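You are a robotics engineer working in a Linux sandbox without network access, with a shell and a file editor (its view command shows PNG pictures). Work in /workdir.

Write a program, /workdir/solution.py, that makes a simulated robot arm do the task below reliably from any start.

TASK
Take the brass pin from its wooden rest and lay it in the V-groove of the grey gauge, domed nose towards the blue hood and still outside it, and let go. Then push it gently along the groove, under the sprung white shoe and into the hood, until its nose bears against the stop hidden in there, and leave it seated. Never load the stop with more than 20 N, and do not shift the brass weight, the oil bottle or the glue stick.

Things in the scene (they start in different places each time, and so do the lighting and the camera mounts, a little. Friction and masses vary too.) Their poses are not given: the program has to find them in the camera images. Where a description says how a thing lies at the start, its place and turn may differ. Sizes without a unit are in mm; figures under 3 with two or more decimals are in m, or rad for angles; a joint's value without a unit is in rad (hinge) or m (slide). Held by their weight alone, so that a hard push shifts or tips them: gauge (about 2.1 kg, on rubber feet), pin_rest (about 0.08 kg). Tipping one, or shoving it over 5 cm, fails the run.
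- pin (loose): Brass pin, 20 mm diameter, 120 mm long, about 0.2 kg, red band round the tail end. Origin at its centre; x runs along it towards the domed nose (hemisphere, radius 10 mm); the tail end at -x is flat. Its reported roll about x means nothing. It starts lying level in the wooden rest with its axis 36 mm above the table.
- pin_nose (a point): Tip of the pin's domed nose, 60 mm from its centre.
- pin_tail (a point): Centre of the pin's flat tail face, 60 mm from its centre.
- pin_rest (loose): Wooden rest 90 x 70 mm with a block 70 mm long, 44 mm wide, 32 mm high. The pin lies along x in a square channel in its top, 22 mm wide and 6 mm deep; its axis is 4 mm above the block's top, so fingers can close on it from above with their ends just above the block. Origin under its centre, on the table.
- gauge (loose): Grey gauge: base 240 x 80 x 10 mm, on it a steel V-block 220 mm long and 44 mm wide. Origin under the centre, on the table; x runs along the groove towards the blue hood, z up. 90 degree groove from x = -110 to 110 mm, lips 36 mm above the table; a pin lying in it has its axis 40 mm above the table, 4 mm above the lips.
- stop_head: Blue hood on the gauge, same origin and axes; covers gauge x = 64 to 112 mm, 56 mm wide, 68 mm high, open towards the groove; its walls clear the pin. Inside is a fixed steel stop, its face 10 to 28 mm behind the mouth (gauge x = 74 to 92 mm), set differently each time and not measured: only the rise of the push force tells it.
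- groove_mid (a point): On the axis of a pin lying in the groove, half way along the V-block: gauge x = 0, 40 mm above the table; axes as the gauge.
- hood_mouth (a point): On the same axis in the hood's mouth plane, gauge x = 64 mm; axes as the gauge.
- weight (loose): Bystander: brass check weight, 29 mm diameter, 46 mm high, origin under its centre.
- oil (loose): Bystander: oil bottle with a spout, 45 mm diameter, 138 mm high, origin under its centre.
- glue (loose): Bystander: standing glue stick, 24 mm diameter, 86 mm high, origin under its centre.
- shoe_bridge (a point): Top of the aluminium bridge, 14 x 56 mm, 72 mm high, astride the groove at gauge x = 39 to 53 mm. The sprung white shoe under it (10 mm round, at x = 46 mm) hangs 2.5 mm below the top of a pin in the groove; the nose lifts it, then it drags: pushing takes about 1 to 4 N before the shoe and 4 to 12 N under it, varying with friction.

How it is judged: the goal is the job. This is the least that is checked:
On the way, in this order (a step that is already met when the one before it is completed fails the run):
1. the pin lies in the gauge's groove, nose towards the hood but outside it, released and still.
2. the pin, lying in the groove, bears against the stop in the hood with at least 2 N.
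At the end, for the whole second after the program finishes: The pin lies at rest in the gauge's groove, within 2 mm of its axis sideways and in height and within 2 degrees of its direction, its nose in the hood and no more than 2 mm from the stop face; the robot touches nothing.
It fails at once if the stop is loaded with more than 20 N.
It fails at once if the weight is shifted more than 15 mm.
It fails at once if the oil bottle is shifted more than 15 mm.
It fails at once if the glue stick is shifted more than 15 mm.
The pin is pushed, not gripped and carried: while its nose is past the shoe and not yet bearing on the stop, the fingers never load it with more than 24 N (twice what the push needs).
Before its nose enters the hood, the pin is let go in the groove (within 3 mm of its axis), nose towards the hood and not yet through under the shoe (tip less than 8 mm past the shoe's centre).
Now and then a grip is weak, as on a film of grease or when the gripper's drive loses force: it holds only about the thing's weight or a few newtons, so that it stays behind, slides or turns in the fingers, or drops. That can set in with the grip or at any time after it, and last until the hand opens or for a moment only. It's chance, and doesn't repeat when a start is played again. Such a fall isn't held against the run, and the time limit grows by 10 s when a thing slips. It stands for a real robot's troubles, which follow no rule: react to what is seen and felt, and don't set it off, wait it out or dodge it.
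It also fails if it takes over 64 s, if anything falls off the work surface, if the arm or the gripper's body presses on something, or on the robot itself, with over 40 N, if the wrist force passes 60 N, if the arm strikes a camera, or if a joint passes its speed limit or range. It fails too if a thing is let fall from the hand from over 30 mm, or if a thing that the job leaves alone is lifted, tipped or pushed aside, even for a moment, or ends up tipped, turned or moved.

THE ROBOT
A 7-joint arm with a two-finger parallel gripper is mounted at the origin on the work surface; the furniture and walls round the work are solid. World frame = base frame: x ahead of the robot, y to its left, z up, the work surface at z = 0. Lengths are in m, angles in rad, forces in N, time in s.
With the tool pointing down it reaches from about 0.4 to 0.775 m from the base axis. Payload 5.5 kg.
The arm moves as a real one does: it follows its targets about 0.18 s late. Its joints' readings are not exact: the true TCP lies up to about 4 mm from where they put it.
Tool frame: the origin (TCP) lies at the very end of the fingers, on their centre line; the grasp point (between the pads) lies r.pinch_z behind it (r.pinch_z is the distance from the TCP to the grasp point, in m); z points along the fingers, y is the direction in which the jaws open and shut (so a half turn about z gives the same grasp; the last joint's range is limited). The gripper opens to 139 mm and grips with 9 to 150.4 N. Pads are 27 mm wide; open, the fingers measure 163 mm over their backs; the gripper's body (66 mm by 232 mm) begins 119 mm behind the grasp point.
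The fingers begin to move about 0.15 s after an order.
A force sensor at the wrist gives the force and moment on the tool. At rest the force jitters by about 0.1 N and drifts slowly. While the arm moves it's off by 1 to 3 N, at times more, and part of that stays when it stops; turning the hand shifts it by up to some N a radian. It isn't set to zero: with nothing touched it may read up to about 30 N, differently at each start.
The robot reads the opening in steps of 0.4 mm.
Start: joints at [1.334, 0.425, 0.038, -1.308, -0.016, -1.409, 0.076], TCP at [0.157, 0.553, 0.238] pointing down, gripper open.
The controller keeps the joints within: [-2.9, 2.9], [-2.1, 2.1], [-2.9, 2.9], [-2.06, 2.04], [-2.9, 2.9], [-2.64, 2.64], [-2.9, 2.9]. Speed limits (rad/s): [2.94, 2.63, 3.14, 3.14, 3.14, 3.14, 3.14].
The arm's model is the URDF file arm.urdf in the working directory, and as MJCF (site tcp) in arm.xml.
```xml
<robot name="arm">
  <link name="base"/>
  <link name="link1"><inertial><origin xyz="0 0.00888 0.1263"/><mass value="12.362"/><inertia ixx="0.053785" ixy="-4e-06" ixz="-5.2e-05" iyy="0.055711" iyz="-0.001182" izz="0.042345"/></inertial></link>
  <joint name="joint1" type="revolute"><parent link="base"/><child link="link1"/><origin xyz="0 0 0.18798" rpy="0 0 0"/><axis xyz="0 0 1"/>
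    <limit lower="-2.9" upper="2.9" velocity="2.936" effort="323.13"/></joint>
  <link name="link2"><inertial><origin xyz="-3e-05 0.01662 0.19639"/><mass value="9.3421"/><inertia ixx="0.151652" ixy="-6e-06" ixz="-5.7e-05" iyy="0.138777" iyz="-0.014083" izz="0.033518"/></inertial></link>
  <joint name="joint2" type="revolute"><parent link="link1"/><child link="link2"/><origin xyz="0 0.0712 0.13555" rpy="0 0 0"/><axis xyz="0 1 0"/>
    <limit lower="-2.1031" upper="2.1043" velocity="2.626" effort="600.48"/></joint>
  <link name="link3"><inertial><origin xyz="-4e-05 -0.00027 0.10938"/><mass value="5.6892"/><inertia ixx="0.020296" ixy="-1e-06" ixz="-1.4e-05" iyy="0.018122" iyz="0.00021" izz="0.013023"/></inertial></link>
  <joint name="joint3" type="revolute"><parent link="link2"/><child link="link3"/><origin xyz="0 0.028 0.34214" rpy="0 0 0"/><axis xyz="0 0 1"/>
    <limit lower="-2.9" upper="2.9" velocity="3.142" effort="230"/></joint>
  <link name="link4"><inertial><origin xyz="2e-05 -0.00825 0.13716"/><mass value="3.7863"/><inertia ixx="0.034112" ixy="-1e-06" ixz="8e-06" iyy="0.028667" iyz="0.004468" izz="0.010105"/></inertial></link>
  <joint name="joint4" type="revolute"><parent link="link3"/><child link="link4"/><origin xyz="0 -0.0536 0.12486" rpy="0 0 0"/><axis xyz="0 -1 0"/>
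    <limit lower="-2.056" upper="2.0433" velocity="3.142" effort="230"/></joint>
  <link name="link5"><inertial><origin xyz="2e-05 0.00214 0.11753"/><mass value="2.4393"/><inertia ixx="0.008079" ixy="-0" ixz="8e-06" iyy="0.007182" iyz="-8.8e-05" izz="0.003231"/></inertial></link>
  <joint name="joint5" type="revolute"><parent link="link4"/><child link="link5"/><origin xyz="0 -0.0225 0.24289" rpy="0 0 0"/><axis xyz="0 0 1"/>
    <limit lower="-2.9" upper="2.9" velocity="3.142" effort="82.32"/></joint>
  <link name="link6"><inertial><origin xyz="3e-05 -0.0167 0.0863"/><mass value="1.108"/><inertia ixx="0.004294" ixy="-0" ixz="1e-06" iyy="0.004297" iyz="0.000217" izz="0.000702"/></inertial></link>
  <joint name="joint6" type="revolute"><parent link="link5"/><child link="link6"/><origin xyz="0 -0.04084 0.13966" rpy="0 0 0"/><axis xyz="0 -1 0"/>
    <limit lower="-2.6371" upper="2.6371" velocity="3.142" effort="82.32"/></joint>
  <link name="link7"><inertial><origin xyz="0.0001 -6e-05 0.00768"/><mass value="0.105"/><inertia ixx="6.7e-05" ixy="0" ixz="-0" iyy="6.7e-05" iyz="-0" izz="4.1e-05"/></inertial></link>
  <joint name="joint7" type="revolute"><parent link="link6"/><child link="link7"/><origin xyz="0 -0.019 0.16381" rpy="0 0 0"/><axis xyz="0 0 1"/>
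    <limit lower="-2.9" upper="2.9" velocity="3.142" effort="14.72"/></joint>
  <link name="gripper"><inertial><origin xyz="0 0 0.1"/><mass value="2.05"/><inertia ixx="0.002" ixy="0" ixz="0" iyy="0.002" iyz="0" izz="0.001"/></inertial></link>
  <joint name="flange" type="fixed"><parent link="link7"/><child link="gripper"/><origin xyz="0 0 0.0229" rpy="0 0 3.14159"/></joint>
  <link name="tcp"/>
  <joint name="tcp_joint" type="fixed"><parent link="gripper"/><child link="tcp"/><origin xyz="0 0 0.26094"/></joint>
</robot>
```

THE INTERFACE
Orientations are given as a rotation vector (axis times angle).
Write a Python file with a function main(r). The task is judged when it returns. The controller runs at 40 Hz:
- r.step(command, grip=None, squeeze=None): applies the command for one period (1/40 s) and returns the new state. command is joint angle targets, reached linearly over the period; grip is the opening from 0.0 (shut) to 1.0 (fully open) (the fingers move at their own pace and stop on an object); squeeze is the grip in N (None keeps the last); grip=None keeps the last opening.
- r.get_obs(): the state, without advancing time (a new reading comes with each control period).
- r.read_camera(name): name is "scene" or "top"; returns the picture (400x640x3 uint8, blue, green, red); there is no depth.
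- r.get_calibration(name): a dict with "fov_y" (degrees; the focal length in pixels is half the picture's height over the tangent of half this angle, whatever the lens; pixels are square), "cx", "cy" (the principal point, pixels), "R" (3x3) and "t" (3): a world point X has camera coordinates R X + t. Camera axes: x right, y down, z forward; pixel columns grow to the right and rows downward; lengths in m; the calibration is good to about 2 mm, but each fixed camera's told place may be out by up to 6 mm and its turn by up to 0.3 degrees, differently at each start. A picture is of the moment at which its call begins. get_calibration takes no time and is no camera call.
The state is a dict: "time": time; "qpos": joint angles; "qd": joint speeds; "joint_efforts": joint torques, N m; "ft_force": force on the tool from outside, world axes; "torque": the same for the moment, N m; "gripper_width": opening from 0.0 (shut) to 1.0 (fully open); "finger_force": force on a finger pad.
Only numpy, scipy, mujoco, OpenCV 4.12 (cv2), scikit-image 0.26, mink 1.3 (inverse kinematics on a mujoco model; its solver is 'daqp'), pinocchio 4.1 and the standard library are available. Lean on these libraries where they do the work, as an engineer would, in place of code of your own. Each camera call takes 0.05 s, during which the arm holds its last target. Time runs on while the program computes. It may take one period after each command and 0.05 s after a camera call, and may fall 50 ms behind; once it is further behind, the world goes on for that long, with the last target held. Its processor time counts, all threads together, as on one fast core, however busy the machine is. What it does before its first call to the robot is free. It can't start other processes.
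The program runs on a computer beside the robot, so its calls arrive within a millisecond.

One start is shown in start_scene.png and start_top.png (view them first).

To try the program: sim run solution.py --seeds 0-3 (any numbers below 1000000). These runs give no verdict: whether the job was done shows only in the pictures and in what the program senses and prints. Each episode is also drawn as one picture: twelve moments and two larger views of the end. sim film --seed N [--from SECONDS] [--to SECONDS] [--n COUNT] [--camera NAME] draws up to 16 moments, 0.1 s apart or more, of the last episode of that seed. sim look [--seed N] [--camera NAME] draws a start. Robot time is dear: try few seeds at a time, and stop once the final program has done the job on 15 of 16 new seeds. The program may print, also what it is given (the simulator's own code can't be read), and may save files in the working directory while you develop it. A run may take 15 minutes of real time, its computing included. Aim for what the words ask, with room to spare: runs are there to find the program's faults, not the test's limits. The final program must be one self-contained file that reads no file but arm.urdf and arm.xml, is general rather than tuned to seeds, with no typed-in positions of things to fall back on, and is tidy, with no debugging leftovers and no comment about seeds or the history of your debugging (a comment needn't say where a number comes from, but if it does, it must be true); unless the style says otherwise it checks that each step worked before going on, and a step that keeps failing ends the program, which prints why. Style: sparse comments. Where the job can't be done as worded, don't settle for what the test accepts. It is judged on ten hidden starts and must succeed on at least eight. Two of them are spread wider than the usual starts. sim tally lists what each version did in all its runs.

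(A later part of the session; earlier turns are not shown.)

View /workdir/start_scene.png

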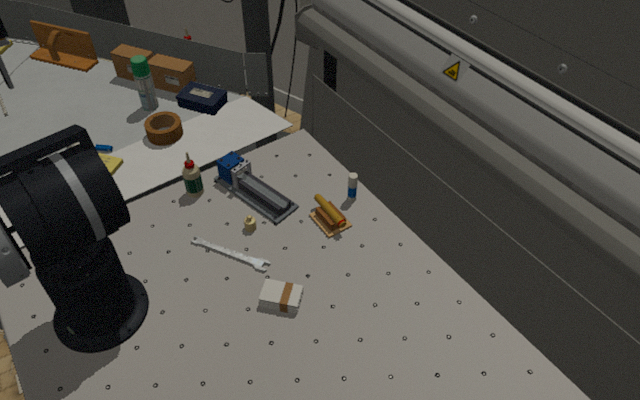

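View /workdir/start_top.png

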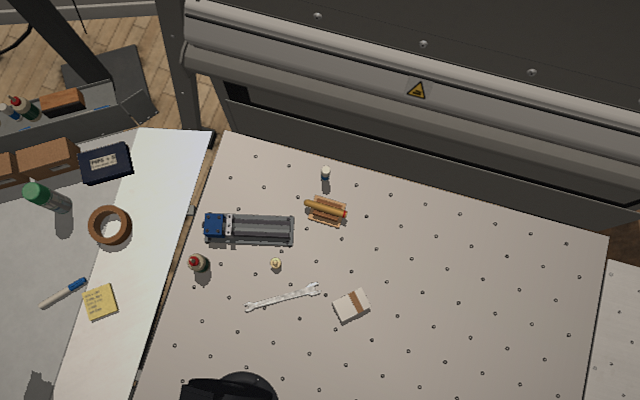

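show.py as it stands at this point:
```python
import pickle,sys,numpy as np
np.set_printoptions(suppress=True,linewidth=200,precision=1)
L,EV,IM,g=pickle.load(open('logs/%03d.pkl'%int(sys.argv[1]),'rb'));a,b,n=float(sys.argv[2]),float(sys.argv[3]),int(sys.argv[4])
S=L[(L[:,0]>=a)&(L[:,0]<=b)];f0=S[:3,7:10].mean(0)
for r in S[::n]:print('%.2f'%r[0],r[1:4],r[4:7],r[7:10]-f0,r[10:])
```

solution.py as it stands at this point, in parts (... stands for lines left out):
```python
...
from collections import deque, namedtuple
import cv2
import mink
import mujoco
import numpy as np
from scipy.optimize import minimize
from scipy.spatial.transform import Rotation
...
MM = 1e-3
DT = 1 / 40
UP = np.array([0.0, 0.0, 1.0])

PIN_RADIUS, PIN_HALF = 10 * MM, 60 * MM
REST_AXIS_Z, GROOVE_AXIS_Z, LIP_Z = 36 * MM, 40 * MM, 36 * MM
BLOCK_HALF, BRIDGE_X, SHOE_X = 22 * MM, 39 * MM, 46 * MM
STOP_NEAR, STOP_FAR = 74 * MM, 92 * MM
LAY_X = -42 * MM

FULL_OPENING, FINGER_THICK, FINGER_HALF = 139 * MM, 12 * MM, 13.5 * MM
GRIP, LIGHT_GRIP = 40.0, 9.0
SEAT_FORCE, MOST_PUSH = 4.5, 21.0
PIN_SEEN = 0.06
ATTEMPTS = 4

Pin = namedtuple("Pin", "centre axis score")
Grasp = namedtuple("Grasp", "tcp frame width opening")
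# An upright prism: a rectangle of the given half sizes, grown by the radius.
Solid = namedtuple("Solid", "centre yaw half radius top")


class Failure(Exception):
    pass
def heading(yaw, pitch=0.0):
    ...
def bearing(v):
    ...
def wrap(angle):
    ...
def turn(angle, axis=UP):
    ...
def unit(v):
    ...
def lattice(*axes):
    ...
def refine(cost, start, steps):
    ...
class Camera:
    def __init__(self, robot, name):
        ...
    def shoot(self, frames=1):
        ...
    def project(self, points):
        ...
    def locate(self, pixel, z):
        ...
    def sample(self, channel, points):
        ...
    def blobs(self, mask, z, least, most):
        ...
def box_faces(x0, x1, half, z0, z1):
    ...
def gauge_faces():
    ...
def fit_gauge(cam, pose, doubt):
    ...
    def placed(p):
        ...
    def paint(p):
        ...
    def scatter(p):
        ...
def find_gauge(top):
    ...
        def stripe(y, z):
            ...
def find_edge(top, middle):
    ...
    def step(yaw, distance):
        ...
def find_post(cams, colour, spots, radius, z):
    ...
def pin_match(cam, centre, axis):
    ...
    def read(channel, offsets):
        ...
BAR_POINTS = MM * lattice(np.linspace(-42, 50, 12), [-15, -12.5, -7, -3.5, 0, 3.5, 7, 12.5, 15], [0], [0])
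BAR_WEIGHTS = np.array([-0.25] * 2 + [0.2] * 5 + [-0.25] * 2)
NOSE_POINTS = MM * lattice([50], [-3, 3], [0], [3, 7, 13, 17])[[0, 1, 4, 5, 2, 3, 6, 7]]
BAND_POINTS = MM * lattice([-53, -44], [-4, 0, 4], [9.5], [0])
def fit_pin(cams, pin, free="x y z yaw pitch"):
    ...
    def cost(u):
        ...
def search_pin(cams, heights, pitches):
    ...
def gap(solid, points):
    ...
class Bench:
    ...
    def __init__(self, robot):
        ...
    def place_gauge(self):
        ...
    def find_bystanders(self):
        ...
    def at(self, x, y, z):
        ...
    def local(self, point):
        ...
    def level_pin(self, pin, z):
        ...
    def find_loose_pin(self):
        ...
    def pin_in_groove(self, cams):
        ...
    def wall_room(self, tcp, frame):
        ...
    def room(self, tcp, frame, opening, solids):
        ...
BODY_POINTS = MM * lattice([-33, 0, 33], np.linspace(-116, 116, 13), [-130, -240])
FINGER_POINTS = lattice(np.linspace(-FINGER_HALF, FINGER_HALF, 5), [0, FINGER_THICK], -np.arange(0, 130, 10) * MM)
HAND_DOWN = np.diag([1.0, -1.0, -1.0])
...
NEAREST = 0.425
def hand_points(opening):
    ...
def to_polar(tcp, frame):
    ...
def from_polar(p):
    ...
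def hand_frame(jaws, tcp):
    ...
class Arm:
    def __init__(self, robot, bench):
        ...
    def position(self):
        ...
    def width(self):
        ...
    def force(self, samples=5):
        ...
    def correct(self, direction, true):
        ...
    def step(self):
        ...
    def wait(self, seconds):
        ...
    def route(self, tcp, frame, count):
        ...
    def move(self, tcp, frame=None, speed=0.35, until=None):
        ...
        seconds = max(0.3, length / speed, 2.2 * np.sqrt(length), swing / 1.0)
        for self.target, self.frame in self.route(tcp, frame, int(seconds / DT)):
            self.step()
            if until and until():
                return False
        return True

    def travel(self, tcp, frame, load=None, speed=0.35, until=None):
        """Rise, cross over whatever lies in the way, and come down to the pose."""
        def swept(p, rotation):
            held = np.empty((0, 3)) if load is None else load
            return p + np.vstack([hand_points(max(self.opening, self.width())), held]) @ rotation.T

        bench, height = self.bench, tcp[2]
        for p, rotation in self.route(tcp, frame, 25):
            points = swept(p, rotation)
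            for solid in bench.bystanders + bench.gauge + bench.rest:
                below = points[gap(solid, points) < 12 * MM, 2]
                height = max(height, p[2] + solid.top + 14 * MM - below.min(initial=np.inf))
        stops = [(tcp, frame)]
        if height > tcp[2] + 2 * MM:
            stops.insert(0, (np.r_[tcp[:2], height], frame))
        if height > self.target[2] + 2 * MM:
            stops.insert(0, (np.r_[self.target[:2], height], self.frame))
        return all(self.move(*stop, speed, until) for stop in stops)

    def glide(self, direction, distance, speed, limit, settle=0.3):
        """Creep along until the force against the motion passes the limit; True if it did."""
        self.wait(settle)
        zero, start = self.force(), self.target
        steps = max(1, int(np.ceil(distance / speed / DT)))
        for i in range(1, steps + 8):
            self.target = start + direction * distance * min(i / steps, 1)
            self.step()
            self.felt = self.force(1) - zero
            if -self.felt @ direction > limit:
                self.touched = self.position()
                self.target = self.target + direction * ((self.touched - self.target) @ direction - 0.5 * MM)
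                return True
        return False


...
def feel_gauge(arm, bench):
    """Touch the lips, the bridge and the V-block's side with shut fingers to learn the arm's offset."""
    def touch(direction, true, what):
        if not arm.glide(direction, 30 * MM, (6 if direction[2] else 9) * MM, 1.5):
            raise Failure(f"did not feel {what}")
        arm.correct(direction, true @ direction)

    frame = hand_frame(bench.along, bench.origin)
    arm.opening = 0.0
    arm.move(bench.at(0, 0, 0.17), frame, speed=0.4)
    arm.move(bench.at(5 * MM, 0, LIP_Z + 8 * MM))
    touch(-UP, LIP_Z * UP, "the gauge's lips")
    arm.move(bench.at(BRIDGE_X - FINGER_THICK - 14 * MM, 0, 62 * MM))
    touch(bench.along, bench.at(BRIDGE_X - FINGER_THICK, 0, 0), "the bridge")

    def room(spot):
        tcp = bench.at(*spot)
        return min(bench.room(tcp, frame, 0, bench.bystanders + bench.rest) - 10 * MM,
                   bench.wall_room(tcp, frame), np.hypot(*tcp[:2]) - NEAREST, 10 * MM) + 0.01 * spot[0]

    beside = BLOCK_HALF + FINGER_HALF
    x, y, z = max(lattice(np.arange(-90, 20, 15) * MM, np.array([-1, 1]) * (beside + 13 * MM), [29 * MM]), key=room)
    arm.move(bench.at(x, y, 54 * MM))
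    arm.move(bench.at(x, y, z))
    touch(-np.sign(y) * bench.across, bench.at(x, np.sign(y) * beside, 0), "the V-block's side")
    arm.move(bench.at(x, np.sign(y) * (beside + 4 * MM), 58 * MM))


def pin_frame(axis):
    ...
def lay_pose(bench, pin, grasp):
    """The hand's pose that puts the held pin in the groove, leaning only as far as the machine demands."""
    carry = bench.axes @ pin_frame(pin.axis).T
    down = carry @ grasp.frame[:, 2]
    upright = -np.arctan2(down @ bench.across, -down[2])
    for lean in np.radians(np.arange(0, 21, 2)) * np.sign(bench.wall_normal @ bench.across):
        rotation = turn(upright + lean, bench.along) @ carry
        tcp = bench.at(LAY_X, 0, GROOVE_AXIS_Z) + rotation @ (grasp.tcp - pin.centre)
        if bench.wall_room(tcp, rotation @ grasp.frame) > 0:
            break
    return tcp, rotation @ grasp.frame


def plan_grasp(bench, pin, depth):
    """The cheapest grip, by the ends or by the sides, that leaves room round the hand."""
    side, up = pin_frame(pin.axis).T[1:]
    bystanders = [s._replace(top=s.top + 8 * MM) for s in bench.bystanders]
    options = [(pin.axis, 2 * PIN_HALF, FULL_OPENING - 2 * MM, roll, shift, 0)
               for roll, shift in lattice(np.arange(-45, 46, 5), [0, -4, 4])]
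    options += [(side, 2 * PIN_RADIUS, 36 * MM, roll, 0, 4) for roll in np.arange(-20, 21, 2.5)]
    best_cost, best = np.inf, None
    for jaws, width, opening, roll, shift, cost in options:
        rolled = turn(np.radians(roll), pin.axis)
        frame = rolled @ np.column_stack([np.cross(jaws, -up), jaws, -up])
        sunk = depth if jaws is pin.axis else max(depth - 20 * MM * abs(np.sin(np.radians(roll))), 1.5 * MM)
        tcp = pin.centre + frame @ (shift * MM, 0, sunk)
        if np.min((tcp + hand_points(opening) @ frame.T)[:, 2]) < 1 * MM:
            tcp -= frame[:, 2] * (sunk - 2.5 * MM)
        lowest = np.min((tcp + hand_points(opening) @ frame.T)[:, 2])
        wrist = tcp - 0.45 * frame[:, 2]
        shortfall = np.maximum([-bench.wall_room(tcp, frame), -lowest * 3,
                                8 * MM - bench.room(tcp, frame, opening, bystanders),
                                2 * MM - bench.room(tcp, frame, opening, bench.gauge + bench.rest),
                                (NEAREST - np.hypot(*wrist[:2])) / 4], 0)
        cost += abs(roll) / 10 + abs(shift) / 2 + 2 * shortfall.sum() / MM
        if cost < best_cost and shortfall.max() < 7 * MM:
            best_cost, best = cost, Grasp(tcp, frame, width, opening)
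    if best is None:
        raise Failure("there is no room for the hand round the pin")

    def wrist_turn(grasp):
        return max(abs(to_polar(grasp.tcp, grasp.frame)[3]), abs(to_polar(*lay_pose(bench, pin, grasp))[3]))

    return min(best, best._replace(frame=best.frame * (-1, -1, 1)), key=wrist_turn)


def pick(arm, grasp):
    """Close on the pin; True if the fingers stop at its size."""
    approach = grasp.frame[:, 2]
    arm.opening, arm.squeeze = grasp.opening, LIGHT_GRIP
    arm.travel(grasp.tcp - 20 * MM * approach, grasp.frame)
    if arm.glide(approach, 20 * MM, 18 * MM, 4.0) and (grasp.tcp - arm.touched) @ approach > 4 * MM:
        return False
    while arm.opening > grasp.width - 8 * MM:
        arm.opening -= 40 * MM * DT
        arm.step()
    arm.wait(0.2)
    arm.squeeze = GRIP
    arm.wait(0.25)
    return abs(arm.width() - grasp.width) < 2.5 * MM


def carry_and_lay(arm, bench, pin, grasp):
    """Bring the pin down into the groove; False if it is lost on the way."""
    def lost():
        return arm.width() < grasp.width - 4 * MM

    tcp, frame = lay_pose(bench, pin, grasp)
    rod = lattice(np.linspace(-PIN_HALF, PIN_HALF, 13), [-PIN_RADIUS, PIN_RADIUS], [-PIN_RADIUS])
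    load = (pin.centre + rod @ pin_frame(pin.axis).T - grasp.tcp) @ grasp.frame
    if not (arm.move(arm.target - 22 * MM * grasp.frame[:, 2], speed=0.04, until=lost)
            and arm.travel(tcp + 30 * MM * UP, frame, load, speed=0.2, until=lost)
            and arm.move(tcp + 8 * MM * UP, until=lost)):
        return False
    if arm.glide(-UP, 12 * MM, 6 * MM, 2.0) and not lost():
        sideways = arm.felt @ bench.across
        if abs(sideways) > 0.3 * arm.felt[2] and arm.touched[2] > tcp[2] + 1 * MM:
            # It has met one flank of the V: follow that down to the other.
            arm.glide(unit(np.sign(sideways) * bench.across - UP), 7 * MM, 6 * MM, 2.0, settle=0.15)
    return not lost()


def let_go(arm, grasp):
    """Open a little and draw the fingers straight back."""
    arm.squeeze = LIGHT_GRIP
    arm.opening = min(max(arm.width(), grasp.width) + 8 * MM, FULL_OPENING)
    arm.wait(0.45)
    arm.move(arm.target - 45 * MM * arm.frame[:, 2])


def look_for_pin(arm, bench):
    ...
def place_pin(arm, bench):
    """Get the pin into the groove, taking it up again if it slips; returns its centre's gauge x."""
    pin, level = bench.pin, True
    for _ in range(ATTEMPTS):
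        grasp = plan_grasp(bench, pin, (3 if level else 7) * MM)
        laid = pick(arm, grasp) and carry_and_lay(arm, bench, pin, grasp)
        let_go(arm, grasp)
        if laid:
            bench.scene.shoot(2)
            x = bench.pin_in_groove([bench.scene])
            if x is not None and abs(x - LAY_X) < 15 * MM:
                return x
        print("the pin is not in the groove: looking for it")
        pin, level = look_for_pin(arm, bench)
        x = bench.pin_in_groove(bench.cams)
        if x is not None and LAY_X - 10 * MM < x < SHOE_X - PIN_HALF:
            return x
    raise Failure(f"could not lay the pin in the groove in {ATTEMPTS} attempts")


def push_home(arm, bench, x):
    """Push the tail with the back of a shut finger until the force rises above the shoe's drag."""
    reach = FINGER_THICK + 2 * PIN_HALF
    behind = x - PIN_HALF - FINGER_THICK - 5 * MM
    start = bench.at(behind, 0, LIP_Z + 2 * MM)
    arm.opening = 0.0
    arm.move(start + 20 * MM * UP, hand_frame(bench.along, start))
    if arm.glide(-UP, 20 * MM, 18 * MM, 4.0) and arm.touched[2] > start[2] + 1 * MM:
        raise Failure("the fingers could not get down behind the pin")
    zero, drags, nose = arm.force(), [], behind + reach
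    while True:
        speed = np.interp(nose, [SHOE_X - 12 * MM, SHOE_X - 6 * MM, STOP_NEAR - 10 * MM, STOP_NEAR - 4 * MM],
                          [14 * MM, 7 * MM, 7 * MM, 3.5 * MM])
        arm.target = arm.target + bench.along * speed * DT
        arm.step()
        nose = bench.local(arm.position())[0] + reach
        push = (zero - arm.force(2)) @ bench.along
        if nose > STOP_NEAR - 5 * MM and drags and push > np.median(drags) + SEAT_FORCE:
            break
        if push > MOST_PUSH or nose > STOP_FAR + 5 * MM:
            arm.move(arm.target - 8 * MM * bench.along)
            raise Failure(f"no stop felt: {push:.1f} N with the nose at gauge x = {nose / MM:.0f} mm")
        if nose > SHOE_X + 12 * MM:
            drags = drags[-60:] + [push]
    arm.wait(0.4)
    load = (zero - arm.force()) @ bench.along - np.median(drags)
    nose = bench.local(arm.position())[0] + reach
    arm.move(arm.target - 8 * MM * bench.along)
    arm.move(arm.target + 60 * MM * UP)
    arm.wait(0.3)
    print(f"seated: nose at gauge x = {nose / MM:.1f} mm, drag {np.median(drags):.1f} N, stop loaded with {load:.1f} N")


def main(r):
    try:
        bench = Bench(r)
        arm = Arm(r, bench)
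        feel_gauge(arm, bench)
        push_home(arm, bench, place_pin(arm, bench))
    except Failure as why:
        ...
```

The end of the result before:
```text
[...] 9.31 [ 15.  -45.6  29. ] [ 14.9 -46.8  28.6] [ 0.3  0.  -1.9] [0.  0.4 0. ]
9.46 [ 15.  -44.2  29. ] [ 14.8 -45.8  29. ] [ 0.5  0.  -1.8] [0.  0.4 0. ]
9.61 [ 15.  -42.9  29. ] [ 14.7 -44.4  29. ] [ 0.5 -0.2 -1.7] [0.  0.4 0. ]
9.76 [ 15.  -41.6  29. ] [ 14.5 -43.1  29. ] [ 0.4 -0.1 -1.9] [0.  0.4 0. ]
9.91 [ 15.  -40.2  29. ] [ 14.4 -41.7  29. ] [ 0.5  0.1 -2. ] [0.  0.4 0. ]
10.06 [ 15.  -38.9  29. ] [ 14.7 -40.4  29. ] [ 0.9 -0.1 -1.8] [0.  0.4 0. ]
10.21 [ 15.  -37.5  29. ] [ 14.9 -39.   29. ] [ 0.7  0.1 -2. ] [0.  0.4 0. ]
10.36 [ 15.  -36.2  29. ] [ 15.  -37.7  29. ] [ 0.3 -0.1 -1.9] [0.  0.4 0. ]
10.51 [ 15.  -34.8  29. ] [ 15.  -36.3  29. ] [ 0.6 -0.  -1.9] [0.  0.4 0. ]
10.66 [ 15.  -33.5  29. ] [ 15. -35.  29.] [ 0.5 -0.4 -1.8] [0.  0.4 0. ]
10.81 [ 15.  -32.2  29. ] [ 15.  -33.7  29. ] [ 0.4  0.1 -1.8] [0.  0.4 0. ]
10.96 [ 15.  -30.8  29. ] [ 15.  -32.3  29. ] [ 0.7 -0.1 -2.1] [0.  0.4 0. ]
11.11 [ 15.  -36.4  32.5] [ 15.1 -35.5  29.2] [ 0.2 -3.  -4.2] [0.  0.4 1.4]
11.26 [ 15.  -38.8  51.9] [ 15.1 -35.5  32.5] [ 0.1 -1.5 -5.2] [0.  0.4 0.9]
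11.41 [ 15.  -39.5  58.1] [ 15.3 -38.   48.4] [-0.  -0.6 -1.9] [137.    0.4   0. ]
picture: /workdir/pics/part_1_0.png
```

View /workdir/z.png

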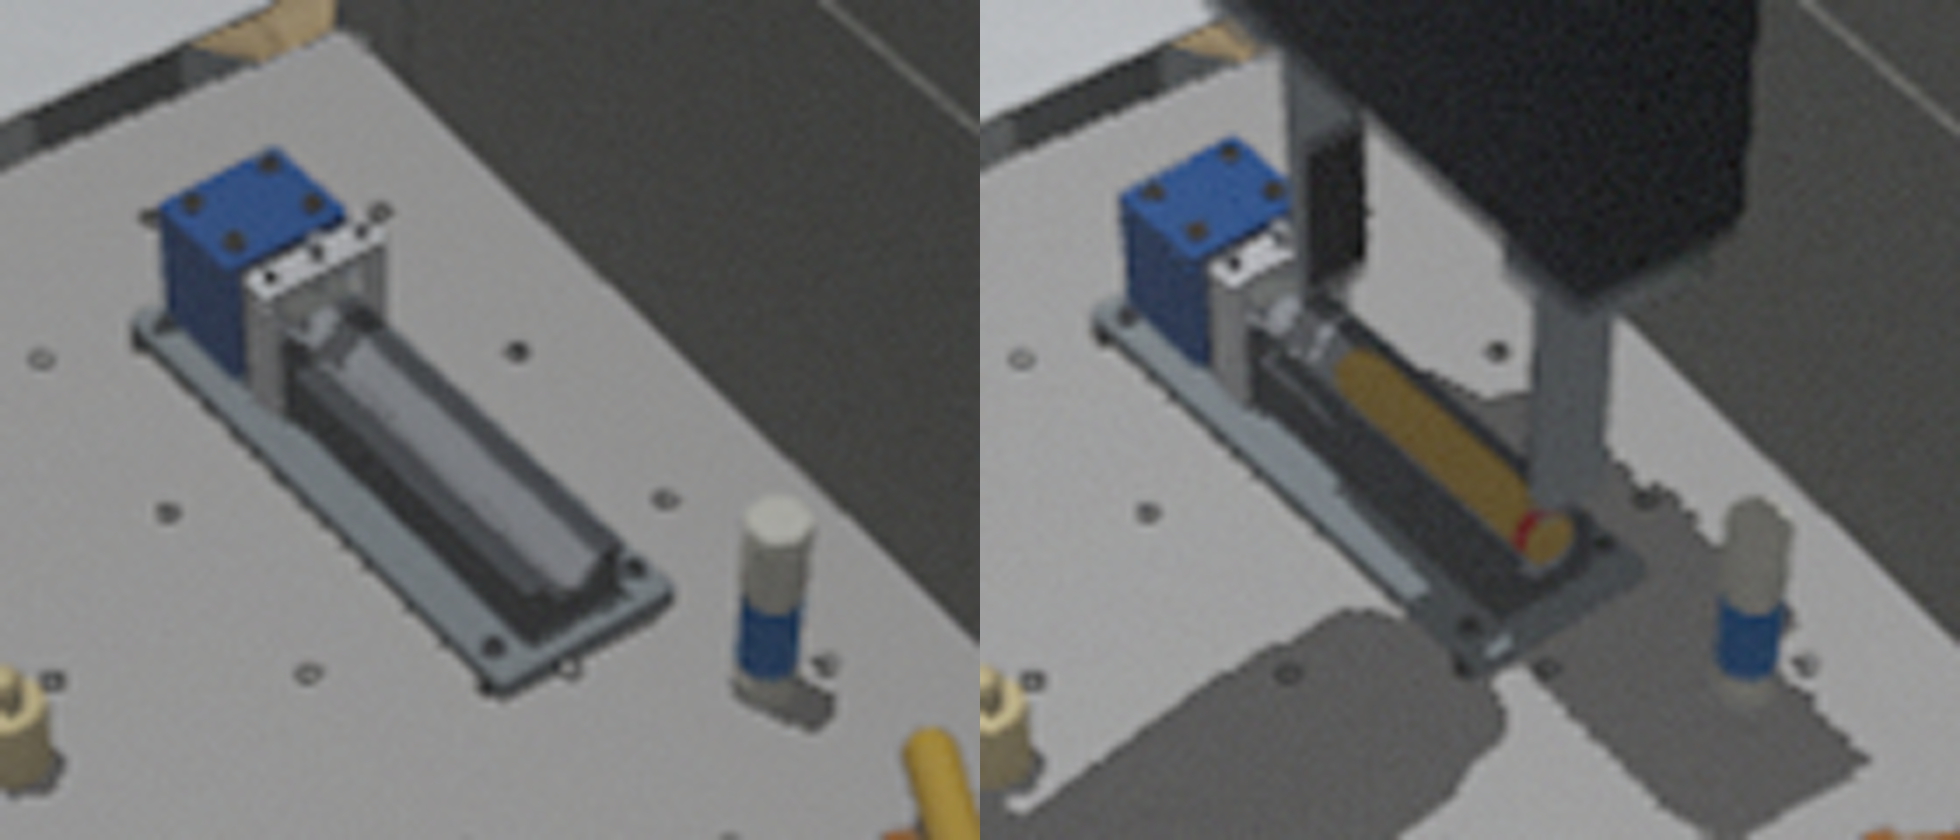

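```bash
cd /workdir; python show.py 0 11.35 12.4 1; python show.py 0 12.4 19.6 5
```

```text
11.36 [ 15.  -39.5  57.9] [ 15.2 -36.4  42.2] [ 0.1  0.5 -0.4] [0.  0.4 0. ]
11.38 [ 15.  -39.5  58. ] [ 15.3 -37.1  45.3] [0.1 0.2 0.2] [0.  0.4 0. ]
11.41 [ 15.  -39.5  58.1] [ 15.3 -38.   48.4] [-0.1 -0.7  0.2] [137.    0.4   0. ]
11.43 [ 15.  -39.5  58.5] [ 15.4 -38.9  51.2] [ 0.2 -0.6  0.7] [137.    0.4   0. ]
11.46 [ 15.  -39.5  59.5] [ 15.5 -39.6  53.7] [ 0.3 -0.9  1.4] [137.    0.4   0. ]
11.48 [ 15.  -39.5  61.2] [ 15.6 -40.2  55.6] [ 0.6 -0.5  1.2] [137.    0.4   0. ]
11.51 [ 15.  -39.5  63.7] [ 15.6 -40.5  57.1] [ 0.5 -0.6  1. ] [137.    0.4   0. ]
11.53 [ 15.  -39.5  66.8] [ 15.6 -40.6  58.2] [ 0.3 -0.4  1. ] [137.    0.4   0. ]
11.56 [ 15.  -39.5  70.5] [ 15.6 -40.4  59. ] [ 0.4 -0.3  0.6] [137.    2.5   0. ]
11.58 [ 15.  -39.5  74.7] [ 15.6 -40.   59.8] [ 0.6 -0.2 -0.4] [137.    6.7   0. ]
11.61 [ 15.  -39.5  79. ] [ 15.5 -39.6  60.8] [ 0.2  0.1 -0.8] [137.   12.4   0. ]
11.63 [ 15.  -39.5  83.3] [ 15.5 -39.   62. ] [ 0.2  0.1 -0.7] [137.   18.8   0. ]
11.66 [ 15.  -39.5  87.5] [ 15.3 -38.6  63.7] [ -1.3  -1.4 -14.6] [137.   25.2   8.5]
11.68 [ 15.  -39.5  91.2] [ 14.4 -37.9  65.8] [-10.1   0.9  -6.6] [137.   31.9   1.9]
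11.71 [ 15.  -39.5  94.3] [ 14.4 -37.5  68.4] [-5.7  0.8 -7.6] [137.   39.4   3.4]
11.73 [ 15.  -39.5  96.8] [ 14.2 -37.4  71.5] [-8.5  0.2 -6.3] [137.   46.5   2.5]
11.76 [ 15.  -39.5  98.5] [ 14.6 -37.6  75.1] [ 1.2  0.1 -0.3] [137.   53.9   0. ]
11.78 [ 15.  -39.5  99.5] [ 14.8 -38.1  78.9] [-0.4 -0.4 -0.2] [137.  61.   0.]
11.81 [ 15.  -39.5  99.9] [ 15.  -38.6  82.9] [0.9 0.1 0.7] [137.   68.5   0. ]
11.83 [ 15.  -39.5 100. ] [ 15.  -39.3  86.8] [-0.6  0.1  1.2] [137.   75.9   0. ]
11.86 [ 15.  -39.5 100. ] [ 15.1 -39.8  90.4] [0.4 0.2 2. ] [137.  83.   0.]
11.88 [ 14.8 -39.5 100. ] [ 15.1 -40.3  93.5] [-0.4 -0.2  1.8] [137.   90.5   0. ]
11.91 [ 14.4 -39.6 100. ] [ 15.2 -40.7  96. ] [ 0.7 -0.7  2.7] [137.   97.9   0. ]
11.93 [ 13.6 -39.8 100. ] [ 15.2 -41.   98. ] [ 0.2 -1.1  2.2] [137. 105.   0.]
11.96 [ 12.3 -40.  100. ] [ 15.2 -41.   99.3] [ 0.6 -0.7  1.8] [137.  112.5   0. ]
11.98 [ 10.5 -40.3 100. ] [ 15.2 -40.9 100.1] [ 0.6 -0.4  1.7] [137.  119.9   0. ]
12.01 [  8.  -40.7 100. ] [ 15.1 -40.8 100.6] [ 0.8 -0.1  0.8] [137.  126.7   0. ]
12.03 [  4.9 -41.2 100. ] [ 14.9 -40.6 100.7] [ 0.7 -0.1 -0.3] [137.  130.9   0. ]
12.06 [  1.1 -41.8 100. ] [ 14.4 -40.4 100.8] [1.7 0.1 0.3] [137.  133.4   0. ]
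12.08 [ -3.4 -42.5 100. ] [ 13.8 -40.3 100.8] [1.8 0.2 0. ] [137.  134.8   0. ]
12.11 [ -8.6 -43.2 100. ] [ 12.7 -40.4 100.8] [2.1 0.2 0.3] [137.  135.9   0. ]
12.13 [-14.6 -44.  100. ] [ 11.1 -40.7 100.8] [ 2.3  0.3 -0.2] [137.  136.2   0. ]
12.16 [-21.4 -44.9 100. ] [  9.  -41.  100.8] [ 2.9  0.3 -0.2] [137.  136.6   0. ]
12.18 [-28.8 -45.7 100. ] [  6.3 -41.5 100.8] [2.9 0.1 0.4] [137.  136.6   0. ]
12.21 [-36.9 -46.5 100. ] [  2.9 -42.  100.7] [2.4 0.1 0.7] [137.  136.9   0. ]
12.23 [-45.7 -47.3 100. ] [ -1.2 -42.6 100.6] [3.2 0.3 0.6] [137.  136.9   0. ]
12.26 [-55.1 -47.9 100. ] [ -6.  -43.3 100.6] [3.9 0.5 0.2] [137.  136.9   0. ]
12.28 [-65.1 -48.5 100. ] [-11.6 -44.1 100.5] [ 3.2  0.1 -0.2] [137.  136.9   0. ]
12.31 [-75.5 -48.9 100. ] [-17.8 -44.9 100.4] [ 2.8 -0.3  0.1] [137.  136.9   0. ]
12.33 [-86.4 -49.2 100. ] [-24.7 -45.7 100.4] [ 3.2 -0.2  0.7] [137.  136.9   0. ]
12.36 [-97.7 -49.2 100. ] [-32.3 -46.5 100.3] [ 3.7 -0.5 -0.6] [137.  136.9   0. ]
12.38 [-109.3  -49.1  100. ] [-40.5 -47.2 100.3] [ 3.1  0.3 -0.3] [137.  136.9   0. ]
12.41 [-121.1  -48.7  100. ] [-49.3 -47.9 100.3] [ 0.3  0.1 -0.6] [137.  136.9   0. ]
12.53 [-180.4  -43.5  100. ] [-100.9  -49.6  100.2] [ 0.4 -0.4  0.4] [137.  136.9   0. ]
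12.66 [-233.   -34.3  100. ] [-159.2  -46.2   99.9] [-3.4 -1.4  0. ] [137.  136.9   0. ]
12.78 [-270.7  -24.8  100. ] [-214.6  -37.9   99.6] [-4.3  0.4 -0.1] [137.  136.9   0. ]
12.91 [-290.3  -19.   100. ] [-258.1  -27.8   99.2] [-5.2 -0.2 -0.9] [137.  136.9   0. ]
13.03 [-294.9  -17.5  100. ] [-284.5  -20.1   99.1] [-5.5  0.1 -0.2] [137.  136.9   0. ]
13.16 [-295.   -17.5   96.9] [-293.5  -17.5   99.4] [-3.9 -0.1 -0.3] [137.  136.9   0. ]
13.28 [-295.   -17.5   78.8] [-294.1  -18.2   98.6] [-2.5 -0.4  1.2] [137.  136.9   0. ]
13.41 [-295.   -17.5   58.5] [-294.5  -19.3   86.2] [-2.6 -0.9  1. ] [137.  136.9   0. ]
13.53 [-295.   -17.5   53. ] [-293.7  -17.6   65.3] [-2.  -0.  -2.3] [137.  136.9   0. ]
13.66 [-295.   -17.5   53. ] [-293.2  -16.3   53.2] [-2.8 -0.3 -2.2] [137.  136.9   0. ]
13.78 [-295.   -17.5   53. ] [-293.7  -17.4   52.2] [-2.7 -0.6 -0.2] [137.  136.9   0. ]
13.91 [-295.   -17.5   51.7] [-294.   -17.9   52.6] [-2.6 -0.4 -0.1] [137.  136.9   0. ]
14.03 [-295.   -17.5   49.4] [-294.4  -18.1   52.4] [-2.5 -0.2 -0.1] [137.  136.9   0. ]
14.16 [-295.   -17.5   47.2] [-294.9  -18.3   51.6] [-2.5 -0.4 -0.1] [137.  136.9   0. ]
14.28 [-295.   -17.5   45. ] [-295.1  -18.1   49.2] [-2.7 -0.4 -0.2] [137.  136.9   0. ]
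14.41 [-295.   -17.5   42.8] [-295.   -17.6   46.1] [-2.8 -0.6 -0.4] [137.  136.9   0. ]
14.53 [-295.   -17.5   40.6] [-295.   -17.5   43.5] [-2.6 -0.6 -0.1] [137.  136.9   0. ]
14.66 [-295.   -17.5   38.3] [-295.   -17.5   41.3] [-2.9 -0.2 -0.4] [137.  136.9   0. ]
14.78 [-295.   -17.5   36.1] [-295.   -17.5   39.2] [-2.6 -0.4 -0.1] [137.  136.9   0. ]
14.91 [-295.   -17.5   33.9] [-295.   -17.5   36.9] [-2.9 -0.3 -0.5] [137.  136.9   0. ]
15.03 [-295.   -17.5   33. ] [-295.   -17.5   34.7] [-2.9 -0.5 -0.3] [137.  136.9   0. ]
15.16 [-295.   -17.5   33. ] [-294.9  -17.3   33.1] [-2.7 -0.2 -0.6] [136.  136.9   0. ]
15.28 [-295.   -17.5   33. ] [-295.   -17.4   33. ] [-2.7 -0.4 -0.2] [131.  136.9   0. ]
15.41 [-295.   -17.5   33. ] [-295.   -17.5   33. ] [-2.9 -0.5 -0.1] [126.  133.4   0. ]
15.53 [-295.   -17.5   33. ] [-295.   -17.5   33. ] [-2.8 -0.4 -0.2] [121.  128.4   0. ]
15.66 [-295.   -17.5   33. ] [-295.   -17.5   32.9] [-2.1 -0.9 -0.4] [116.  123.5   0.3]
15.78 [-295.   -17.5   33. ] [-295.   -17.4   32.9] [-2.4 -0.6  0.4] [112.  119.6   9. ]
15.91 [-295.   -17.5   33. ] [-295.   -17.4   32.9] [-2.2 -0.5  0.4] [112.  119.6   9. ]
16.03 [-295.   -17.5   33. ] [-295.1  -17.4   32.9] [-2.7 -0.3  1. ] [112.  119.2  40. ]
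16.16 [-295.   -17.5   33. ] [-295.1  -17.4   33. ] [-2.5 -0.3  0.9] [112.  119.2  40. ]
16.28 [-295.   -17.5   33.5] [-295.1  -17.4   32.9] [-2.6 -0.1  0.8] [112.  119.2  40. ]
16.41 [-295.   -17.5   39.3] [-295.1  -17.4   33. ] [-2.7 -0.2  1. ] [112.  119.2  40. ]
16.53 [-295.   -17.5   48.7] [-294.5  -16.    35.3] [-2.4  0.2 -3.3] [112.  119.2  40. ]
16.66 [-295.   -17.5   54.5] [-294.9  -16.8   44.4] [-2.7 -0.3 -2.2] [112.  119.2  40. ]
16.78 [-295.   -17.5   55.4] [-295.4  -18.1   53. ] [-2.8 -0.4 -1.3] [112.  119.2  40. ]
16.91 [-295.   -17.5   67.2] [-295.3  -17.7   55.8] [-2.8 -1.  -2.8] [112.  119.2  40. ]
17.03 [-295.   -17.5   90.5] [-294.6  -16.1   62.2] [-2.8 -0.  -4. ] [112.  119.2  40. ]
17.16 [-295.   -17.5  105.6] [-294.9  -16.9   81.9] [-2.2  0.  -1.8] [112.  119.2  40. ]
17.28 [-294.8  -17.5  107. ] [-295.7  -18.7  101.4] [-2.7 -0.5  0.2] [112.  119.2  40. ]
17.41 [-289.1  -18.3  107. ] [-295.5  -18.3  107.1] [-2.8 -0.8 -1.5] [112.  119.2  40. ]
17.53 [-270.1  -20.5  107. ] [-292.2  -17.5  106.4] [-4.5 -0.7 -3.1] [112.  119.2  40. ]
17.66 [-236.6  -22.9  107. ] [-277.1  -18.   105. ] [-4.3  0.5 -2.5] [112.  119.2  40. ]
17.78 [-192.5  -23.4  107. ] [-248.   -21.   105.7] [-4.7 -0.4 -2.2] [112.  119.2  40. ]
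17.91 [-145.   -20.3  107. ] [-207.5  -22.8  106.4] [-2.7 -0.8 -2.6] [112.  119.2  40. ]
18.03 [-101.7  -14.1  107. ] [-161.1  -21.3  106.9] [-2.6 -0.3 -2.3] [112.  119.2  40. ]
18.16 [-68.8  -7.2 107. ] [-116.1  -16.5  107.4] [-1.7 -0.5 -3.1] [112.  119.2  40. ]
18.28 [-49.4  -2.1 107. ] [-79.4  -9.9 107.9] [-0.5 -1.  -2.4] [112.  119.2  40. ]
18.41 [-42.5  -0.1 107. ] [-55.   -4.2 108.2] [-0.2  0.2 -1.6] [112.  119.2  40. ]
18.53 [-42.    0.  106.5] [-44.4  -1.2 107.9] [-0.9 -0.1 -1.8] [112.  119.2  40. ]
18.66 [-42.    0.   93.5] [-43.   -0.5 106.7] [-2.6 -0.3 -1.9] [112.  119.2  40. ]
18.78 [-42.    0.   73.2] [-42.9  -1.7  99.1] [-2.1 -0.7  0.5] [112.  119.2  40. ]
18.91 [-42.   0.  67.] [-43.   -0.2  80.4] [-2.1 -1.  -3.3] [112.  119.2  40. ]
19.03 [-42.    0.   60.6] [-43.    2.   67.2] [-2.2  0.2 -4. ] [112.  119.2  40. ]
19.16 [-42.    0.   46.9] [-42.7  -0.3  62.6] [-2.4 -0.4 -0.6] [112.  119.2  40. ]
19.28 [-42.   0.  45.] [-42.4  -0.6  52.6] [-2.3 -0.2 -3. ] [112.  119.2  40. ]
19.41 [-42.   0.  45.] [-42.2   1.   45.2] [-2.3 -0.2 -3.6] [112.  119.2  40. ]
19.53 [-42.   0.  45.] [-42.2   0.4  44.5] [-2.2 -0.6 -2.3] [112.  119.2  40. ]
```

```bash
cd /workdir; python - <<'E'
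s=open('solution.py').read()
def rep(a,b):
    global s
    assert a in s,a
    s=s.replace(a,b)
def between(a,b,new):
    global s
    i=s.index(a);j=s.index(b,i);s=s[:i]+new+s[j:]
rep("LAY_X = -42 * MM\n","")
rep("SEAT_FORCE, MOST_PUSH = 4.5, 21.0","SEAT_FORCE, MOST_PUSH = 3.5, 20.0")
rep('"tcp frame width opening")','"tcp frame width opening lay_x")')
between("    def travel(","    def glide(",'''    def travel(self, tcp, frame, opening, load=(), speed=0.35, until=None):
        """Rise, set the opening, cross over whatever lies in the way, and come down to the pose."""
        bench, height = self.bench, tcp[2]
        hand = np.vstack([hand_points(w) for w in np.linspace(self.width(), opening, 3)] + list(load))
        for p, rotation in self.route(tcp, frame, 25):
            points = p + hand @ rotation.T
            for solid in bench.bystanders + bench.gauge + bench.rest:
                below = points[gap(solid, points) < 12 * MM, 2]
                height = max(height, p[2] + solid.top + 14 * MM - below.min(initial=np.inf))
        if height > self.target[2] + 2 * MM and not self.move(np.r_[self.target[:2], height], None, speed, until):
            return False
        self.opening = opening
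        return self.move(np.r_[tcp[:2], height], frame, speed, until) and self.move(tcp, frame, speed, until)

''')
rep('''(self.touched - self.target) @ direction - 0.5 * MM)
''','''(self.touched - self.target) @ direction - back)
''')
rep("speed, limit, settle=0.3):","speed, limit, settle=0.3, back=0.5 * MM):")
rep('''(6 if direction[2] else 9) * MM, 1.5):
            raise Failure(f"did not feel {what}")
        arm.correct(direction, true @ direction)
''','''(6 if direction[2] else 8) * MM, 1.2, back=3 * MM):
            raise Failure(f"did not feel {what}")
        arm.correct(direction, true @ direction)
        arm.wait(0.1)
''')
rep("    arm.move(bench.at(x, np.sign(y) * (beside + 4 * MM), 58 * MM))\n","")
rep("bench.at(LAY_X, 0, GROOVE_AXIS_Z)","bench.at(grasp.lay_x, 0, GROOVE_AXIS_Z)")
between("def plan_grasp","    def wrist_turn",'''def push_start(bench, x):
    """Where the shut fingers go behind a pin centred at gauge x, and the room that leaves to the bystanders."""
    frame = hand_frame(bench.along, bench.origin)
    spots = [bench.at(x - PIN_HALF - FINGER_THICK - 4 * MM, y * MM, LIP_Z + 2 * MM) for y in (0, -4, 4, -7, 7)]
    rooms = [min(bench.room(spot, frame, 0, bench.bystanders), 8 * MM) for spot in spots]
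    return spots[np.argmax(rooms)], frame, max(rooms)


def plan_grasp(bench, pin, depth):
    """The cheapest grip, by the ends or by the sides, that leaves room round the hand."""
    side, up = pin_frame(pin.axis).T[1:]
    bystanders = [s._replace(top=s.top + 8 * MM) for s in bench.bystanders]
    by_ends = [(roll, shift, depth) for roll, shift in lattice(np.radians(np.arange(-45, 46, 5)), [0, -4, 4])]
    by_sides = [(roll, 0, max(depth - 20 * MM * abs(np.sin(roll)), 1.5 * MM))
                for roll in np.radians(np.arange(-20, 21, 2.5))]
    best_cost, best = np.inf, None
    for options, jaws, width, opening, lay_x, dislike in (
            (by_ends, pin.axis, 2 * PIN_HALF, FULL_OPENING - 2 * MM, -41 * MM, 0),
            (by_sides, side, 2 * PIN_RADIUS, 36 * MM, -29 * MM, 4)):
        dislike += 2 * (8 - push_start(bench, lay_x)[2] / MM)
        for roll, shift, sunk in options:
            frame = turn(roll, pin.axis) @ np.column_stack([np.cross(jaws, -up), jaws, -up])
            tcp = pin.centre + frame @ (shift * MM, 0, sunk)
            wrist = tcp - 0.45 * frame[:, 2]
            shortfall = np.maximum([-bench.wall_room(tcp, frame),
                                    -3 * np.min((tcp + hand_points(opening) @ frame.T)[:, 2]),
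                                    8 * MM - bench.room(tcp, frame, opening, bystanders),
                                    2 * MM - bench.room(tcp, frame, opening, bench.gauge + bench.rest),
                                    (NEAREST - np.hypot(*wrist[:2])) / 4], 0)
            cost = dislike + 6 * abs(roll) + abs(shift) / 2 + 2 * shortfall.sum() / MM
            if cost < best_cost and shortfall.max() < 7 * MM:
                best_cost, best = cost, Grasp(tcp, frame, width, opening, lay_x)
    if best is None:
        raise Failure("there is no room for the hand round the pin")

''')
rep('''    arm.opening, arm.squeeze = grasp.opening, LIGHT_GRIP
    arm.travel(grasp.tcp - 20 * MM * approach, grasp.frame)''','''    arm.travel(grasp.tcp - 20 * MM * approach, grasp.frame, grasp.opening)''')
rep("frame, load, speed=0.2","frame, arm.opening, load, speed=0.2")
rep("grasp.width) + 8 * MM, FULL","grasp.width) + 7 * MM, FULL")
rep("abs(x - LAY_X) < 15 * MM","abs(x - grasp.lay_x) < 15 * MM")
rep("if x is not None and LAY_X - 10 * MM < x < SHOE_X - PIN_HALF:","if x is not None and x < SHOE_X - PIN_HALF and push_start(bench, x)[2] > 4 * MM:")
between("def push_home","def main",'''def push_home(arm, bench, x):
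    """Push the tail with the back of a shut finger until the force rises above the shoe's drag."""
    def nose():
        return bench.local(arm.position())[0] + FINGER_THICK + 2 * PIN_HALF

    start, frame, _ = push_start(bench, x)
    arm.opening = 0.0
    arm.move(bench.at(x, 0, 75 * MM), frame)
    arm.move(start + 18 * MM * UP)
    if arm.glide(-UP, 18 * MM, 18 * MM, 4.0) and arm.touched[2] > start[2] + 1 * MM:
        raise Failure("the fingers could not get down behind the pin")
    zero, history, drag = arm.force(), [], np.inf
    while True:
        speed = np.interp(nose(), [SHOE_X - 12 * MM, SHOE_X - 6 * MM, STOP_NEAR - 10 * MM, STOP_NEAR - 4 * MM],
                          [14 * MM, 8 * MM, 8 * MM, 3.5 * MM])
        arm.target = arm.target + bench.along * speed * DT
        arm.step()
        reached, push = nose(), (zero - arm.force(2)) @ bench.along
        history.append((reached, push))
        if reached > STOP_NEAR - 6 * MM:
            drag = np.median([f for at, f in history if 1.5 * MM < reached - at < 8 * MM])
        if push > drag + SEAT_FORCE:
            break
        if push > MOST_PUSH or reached > STOP_FAR + 12 * MM:
            arm.move(arm.target - 8 * MM * bench.along)
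            raise Failure(f"no stop felt: {push:.1f} N with the nose at gauge x = {reached / MM:.0f} mm")
    arm.wait(0.4)
    load, reached = (zero - arm.force()) @ bench.along - drag, nose()
    arm.move(arm.target - 8 * MM * bench.along)
    arm.move(arm.target + 60 * MM * UP)
    arm.wait(0.3)
    print(f"seated: nose at gauge x = {reached / MM:.1f} mm, drag {drag:.1f} N, stop loaded with {load:.1f} N")


''')
open('solution.py','w').write(s)
E
cat solution.py shim.py > dev.py; sim run dev.py --seeds 0; sim run dev.py --seeds 11;  sim run dev.py --seeds 131; sim run dev.py --seeds 163
```

```text
seed 0: ran (39.38 s, 0.36 s of it while the program computed)
  peaks (forces smoothed over 0.04 s; joint_speed as a share of its limit): {'wrist_N': 13.18, 'joint_speed': 0.49}
  printed:
      0.5-11.7 feel_gauge [ 3.3 -1.   2.1]
      11.7-11.7 plan_grasp w 120 tilt 0 wall 13
      11.7-16.7 pick (True, 119.2)
      16.7-21.7 carry_and_lay (True, array([-41. ,   0.6,  37.8]), array([-41. ,   0.6,  37.8]), array([ 0.6, -1.8,  2.1]), 119.2)
      22.7-22.7 pin_in_groove -0.040549914028087136
    seated: nose at gauge x = 89.3 mm, drag 3.5 N, stop loaded with 5.7 N
      22.7-38.1 push_home None
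      log 1
seed 0 drawn, picture: /workdir/pics/film_28_0.png
1 run
seed 11: ran (37.34 s, 0.32 s of it while the program computed)
  peaks (forces smoothed over 0.04 s; joint_speed as a share of its limit): {'wrist_N': 13.64, 'joint_speed': 0.47}
  printed:
      0.5-13.0 feel_gauge [-9.  -4.1  2.2]
      13.0-13.0 plan_grasp w 120 tilt 10 wall 5
      13.0-18.1 pick (True, 119.2)
      18.1-23.4 carry_and_lay (True, array([-41. ,   0.5,  37.7]), array([-41. ,   0.5,  37.7]), array([-0.1, -1.3,  3.3]), 119.2)
      24.4-24.4 pin_in_groove -0.03741119465693178
    seated: nose at gauge x = 77.3 mm, drag 2.3 N, stop loaded with 5.4 N
      24.4-36.0 push_home None
      log 2
seed 11 drawn, picture: /workdir/pics/film_29_11.png
1 run
seed 131: ran (20.55 s, 0.57 s of it while the program computed)
  peaks (forces smoothed over 0.04 s; joint_speed as a share of its limit): {'wrist_N': 31.92, 'joint_speed': 0.51}
  printed:
      0.5-10.9 feel_gauge [0.4 0.9 1.6]
      10.9-10.9 plan_grasp w 20 tilt 12 wall -2
      10.9-15.5 pick (False, 17.0)
    the pin is not in the groove: looking for it
      16.4-19.2 look_for_pin (array([-152.1, -116.3,   36. ]), array([ 67.2, -74. ,   0. ]), np.float64(0.25), True)
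      19.2-19.2 pin_in_groove None
    stopped: there is no room for the hand round the pin
      log 3
seed 131 drawn, picture: /workdir/pics/film_30_131.png
1 run
seed 163: ran (36.58 s, 0.38 s of it while the program computed)
  peaks (forces smoothed over 0.04 s; joint_speed as a share of its limit): {'wrist_N': 14.76, 'joint_speed': 0.47}
  printed:
      0.5-12.3 feel_gauge [8.3 0.  1.9]
      12.3-12.3 plan_grasp w 120 tilt 0 wall 9
      12.3-17.1 pick (True, 118.8)
      17.1-21.9 carry_and_lay (True, array([-41. ,  -0.7,  38.6]), array([-41. ,  -0.7,  38.6]), array([0.1, 2.8, 1.3]), 118.8)
      22.9-22.9 pin_in_groove -0.04009398272297523
    seated: nose at gauge x = 79.1 mm, drag 4.5 N, stop loaded with 5.5 N
      22.9-35.3 push_home None
      log 4
seed 163 drawn, picture: /workdir/pics/film_31_163.png
1 run
```

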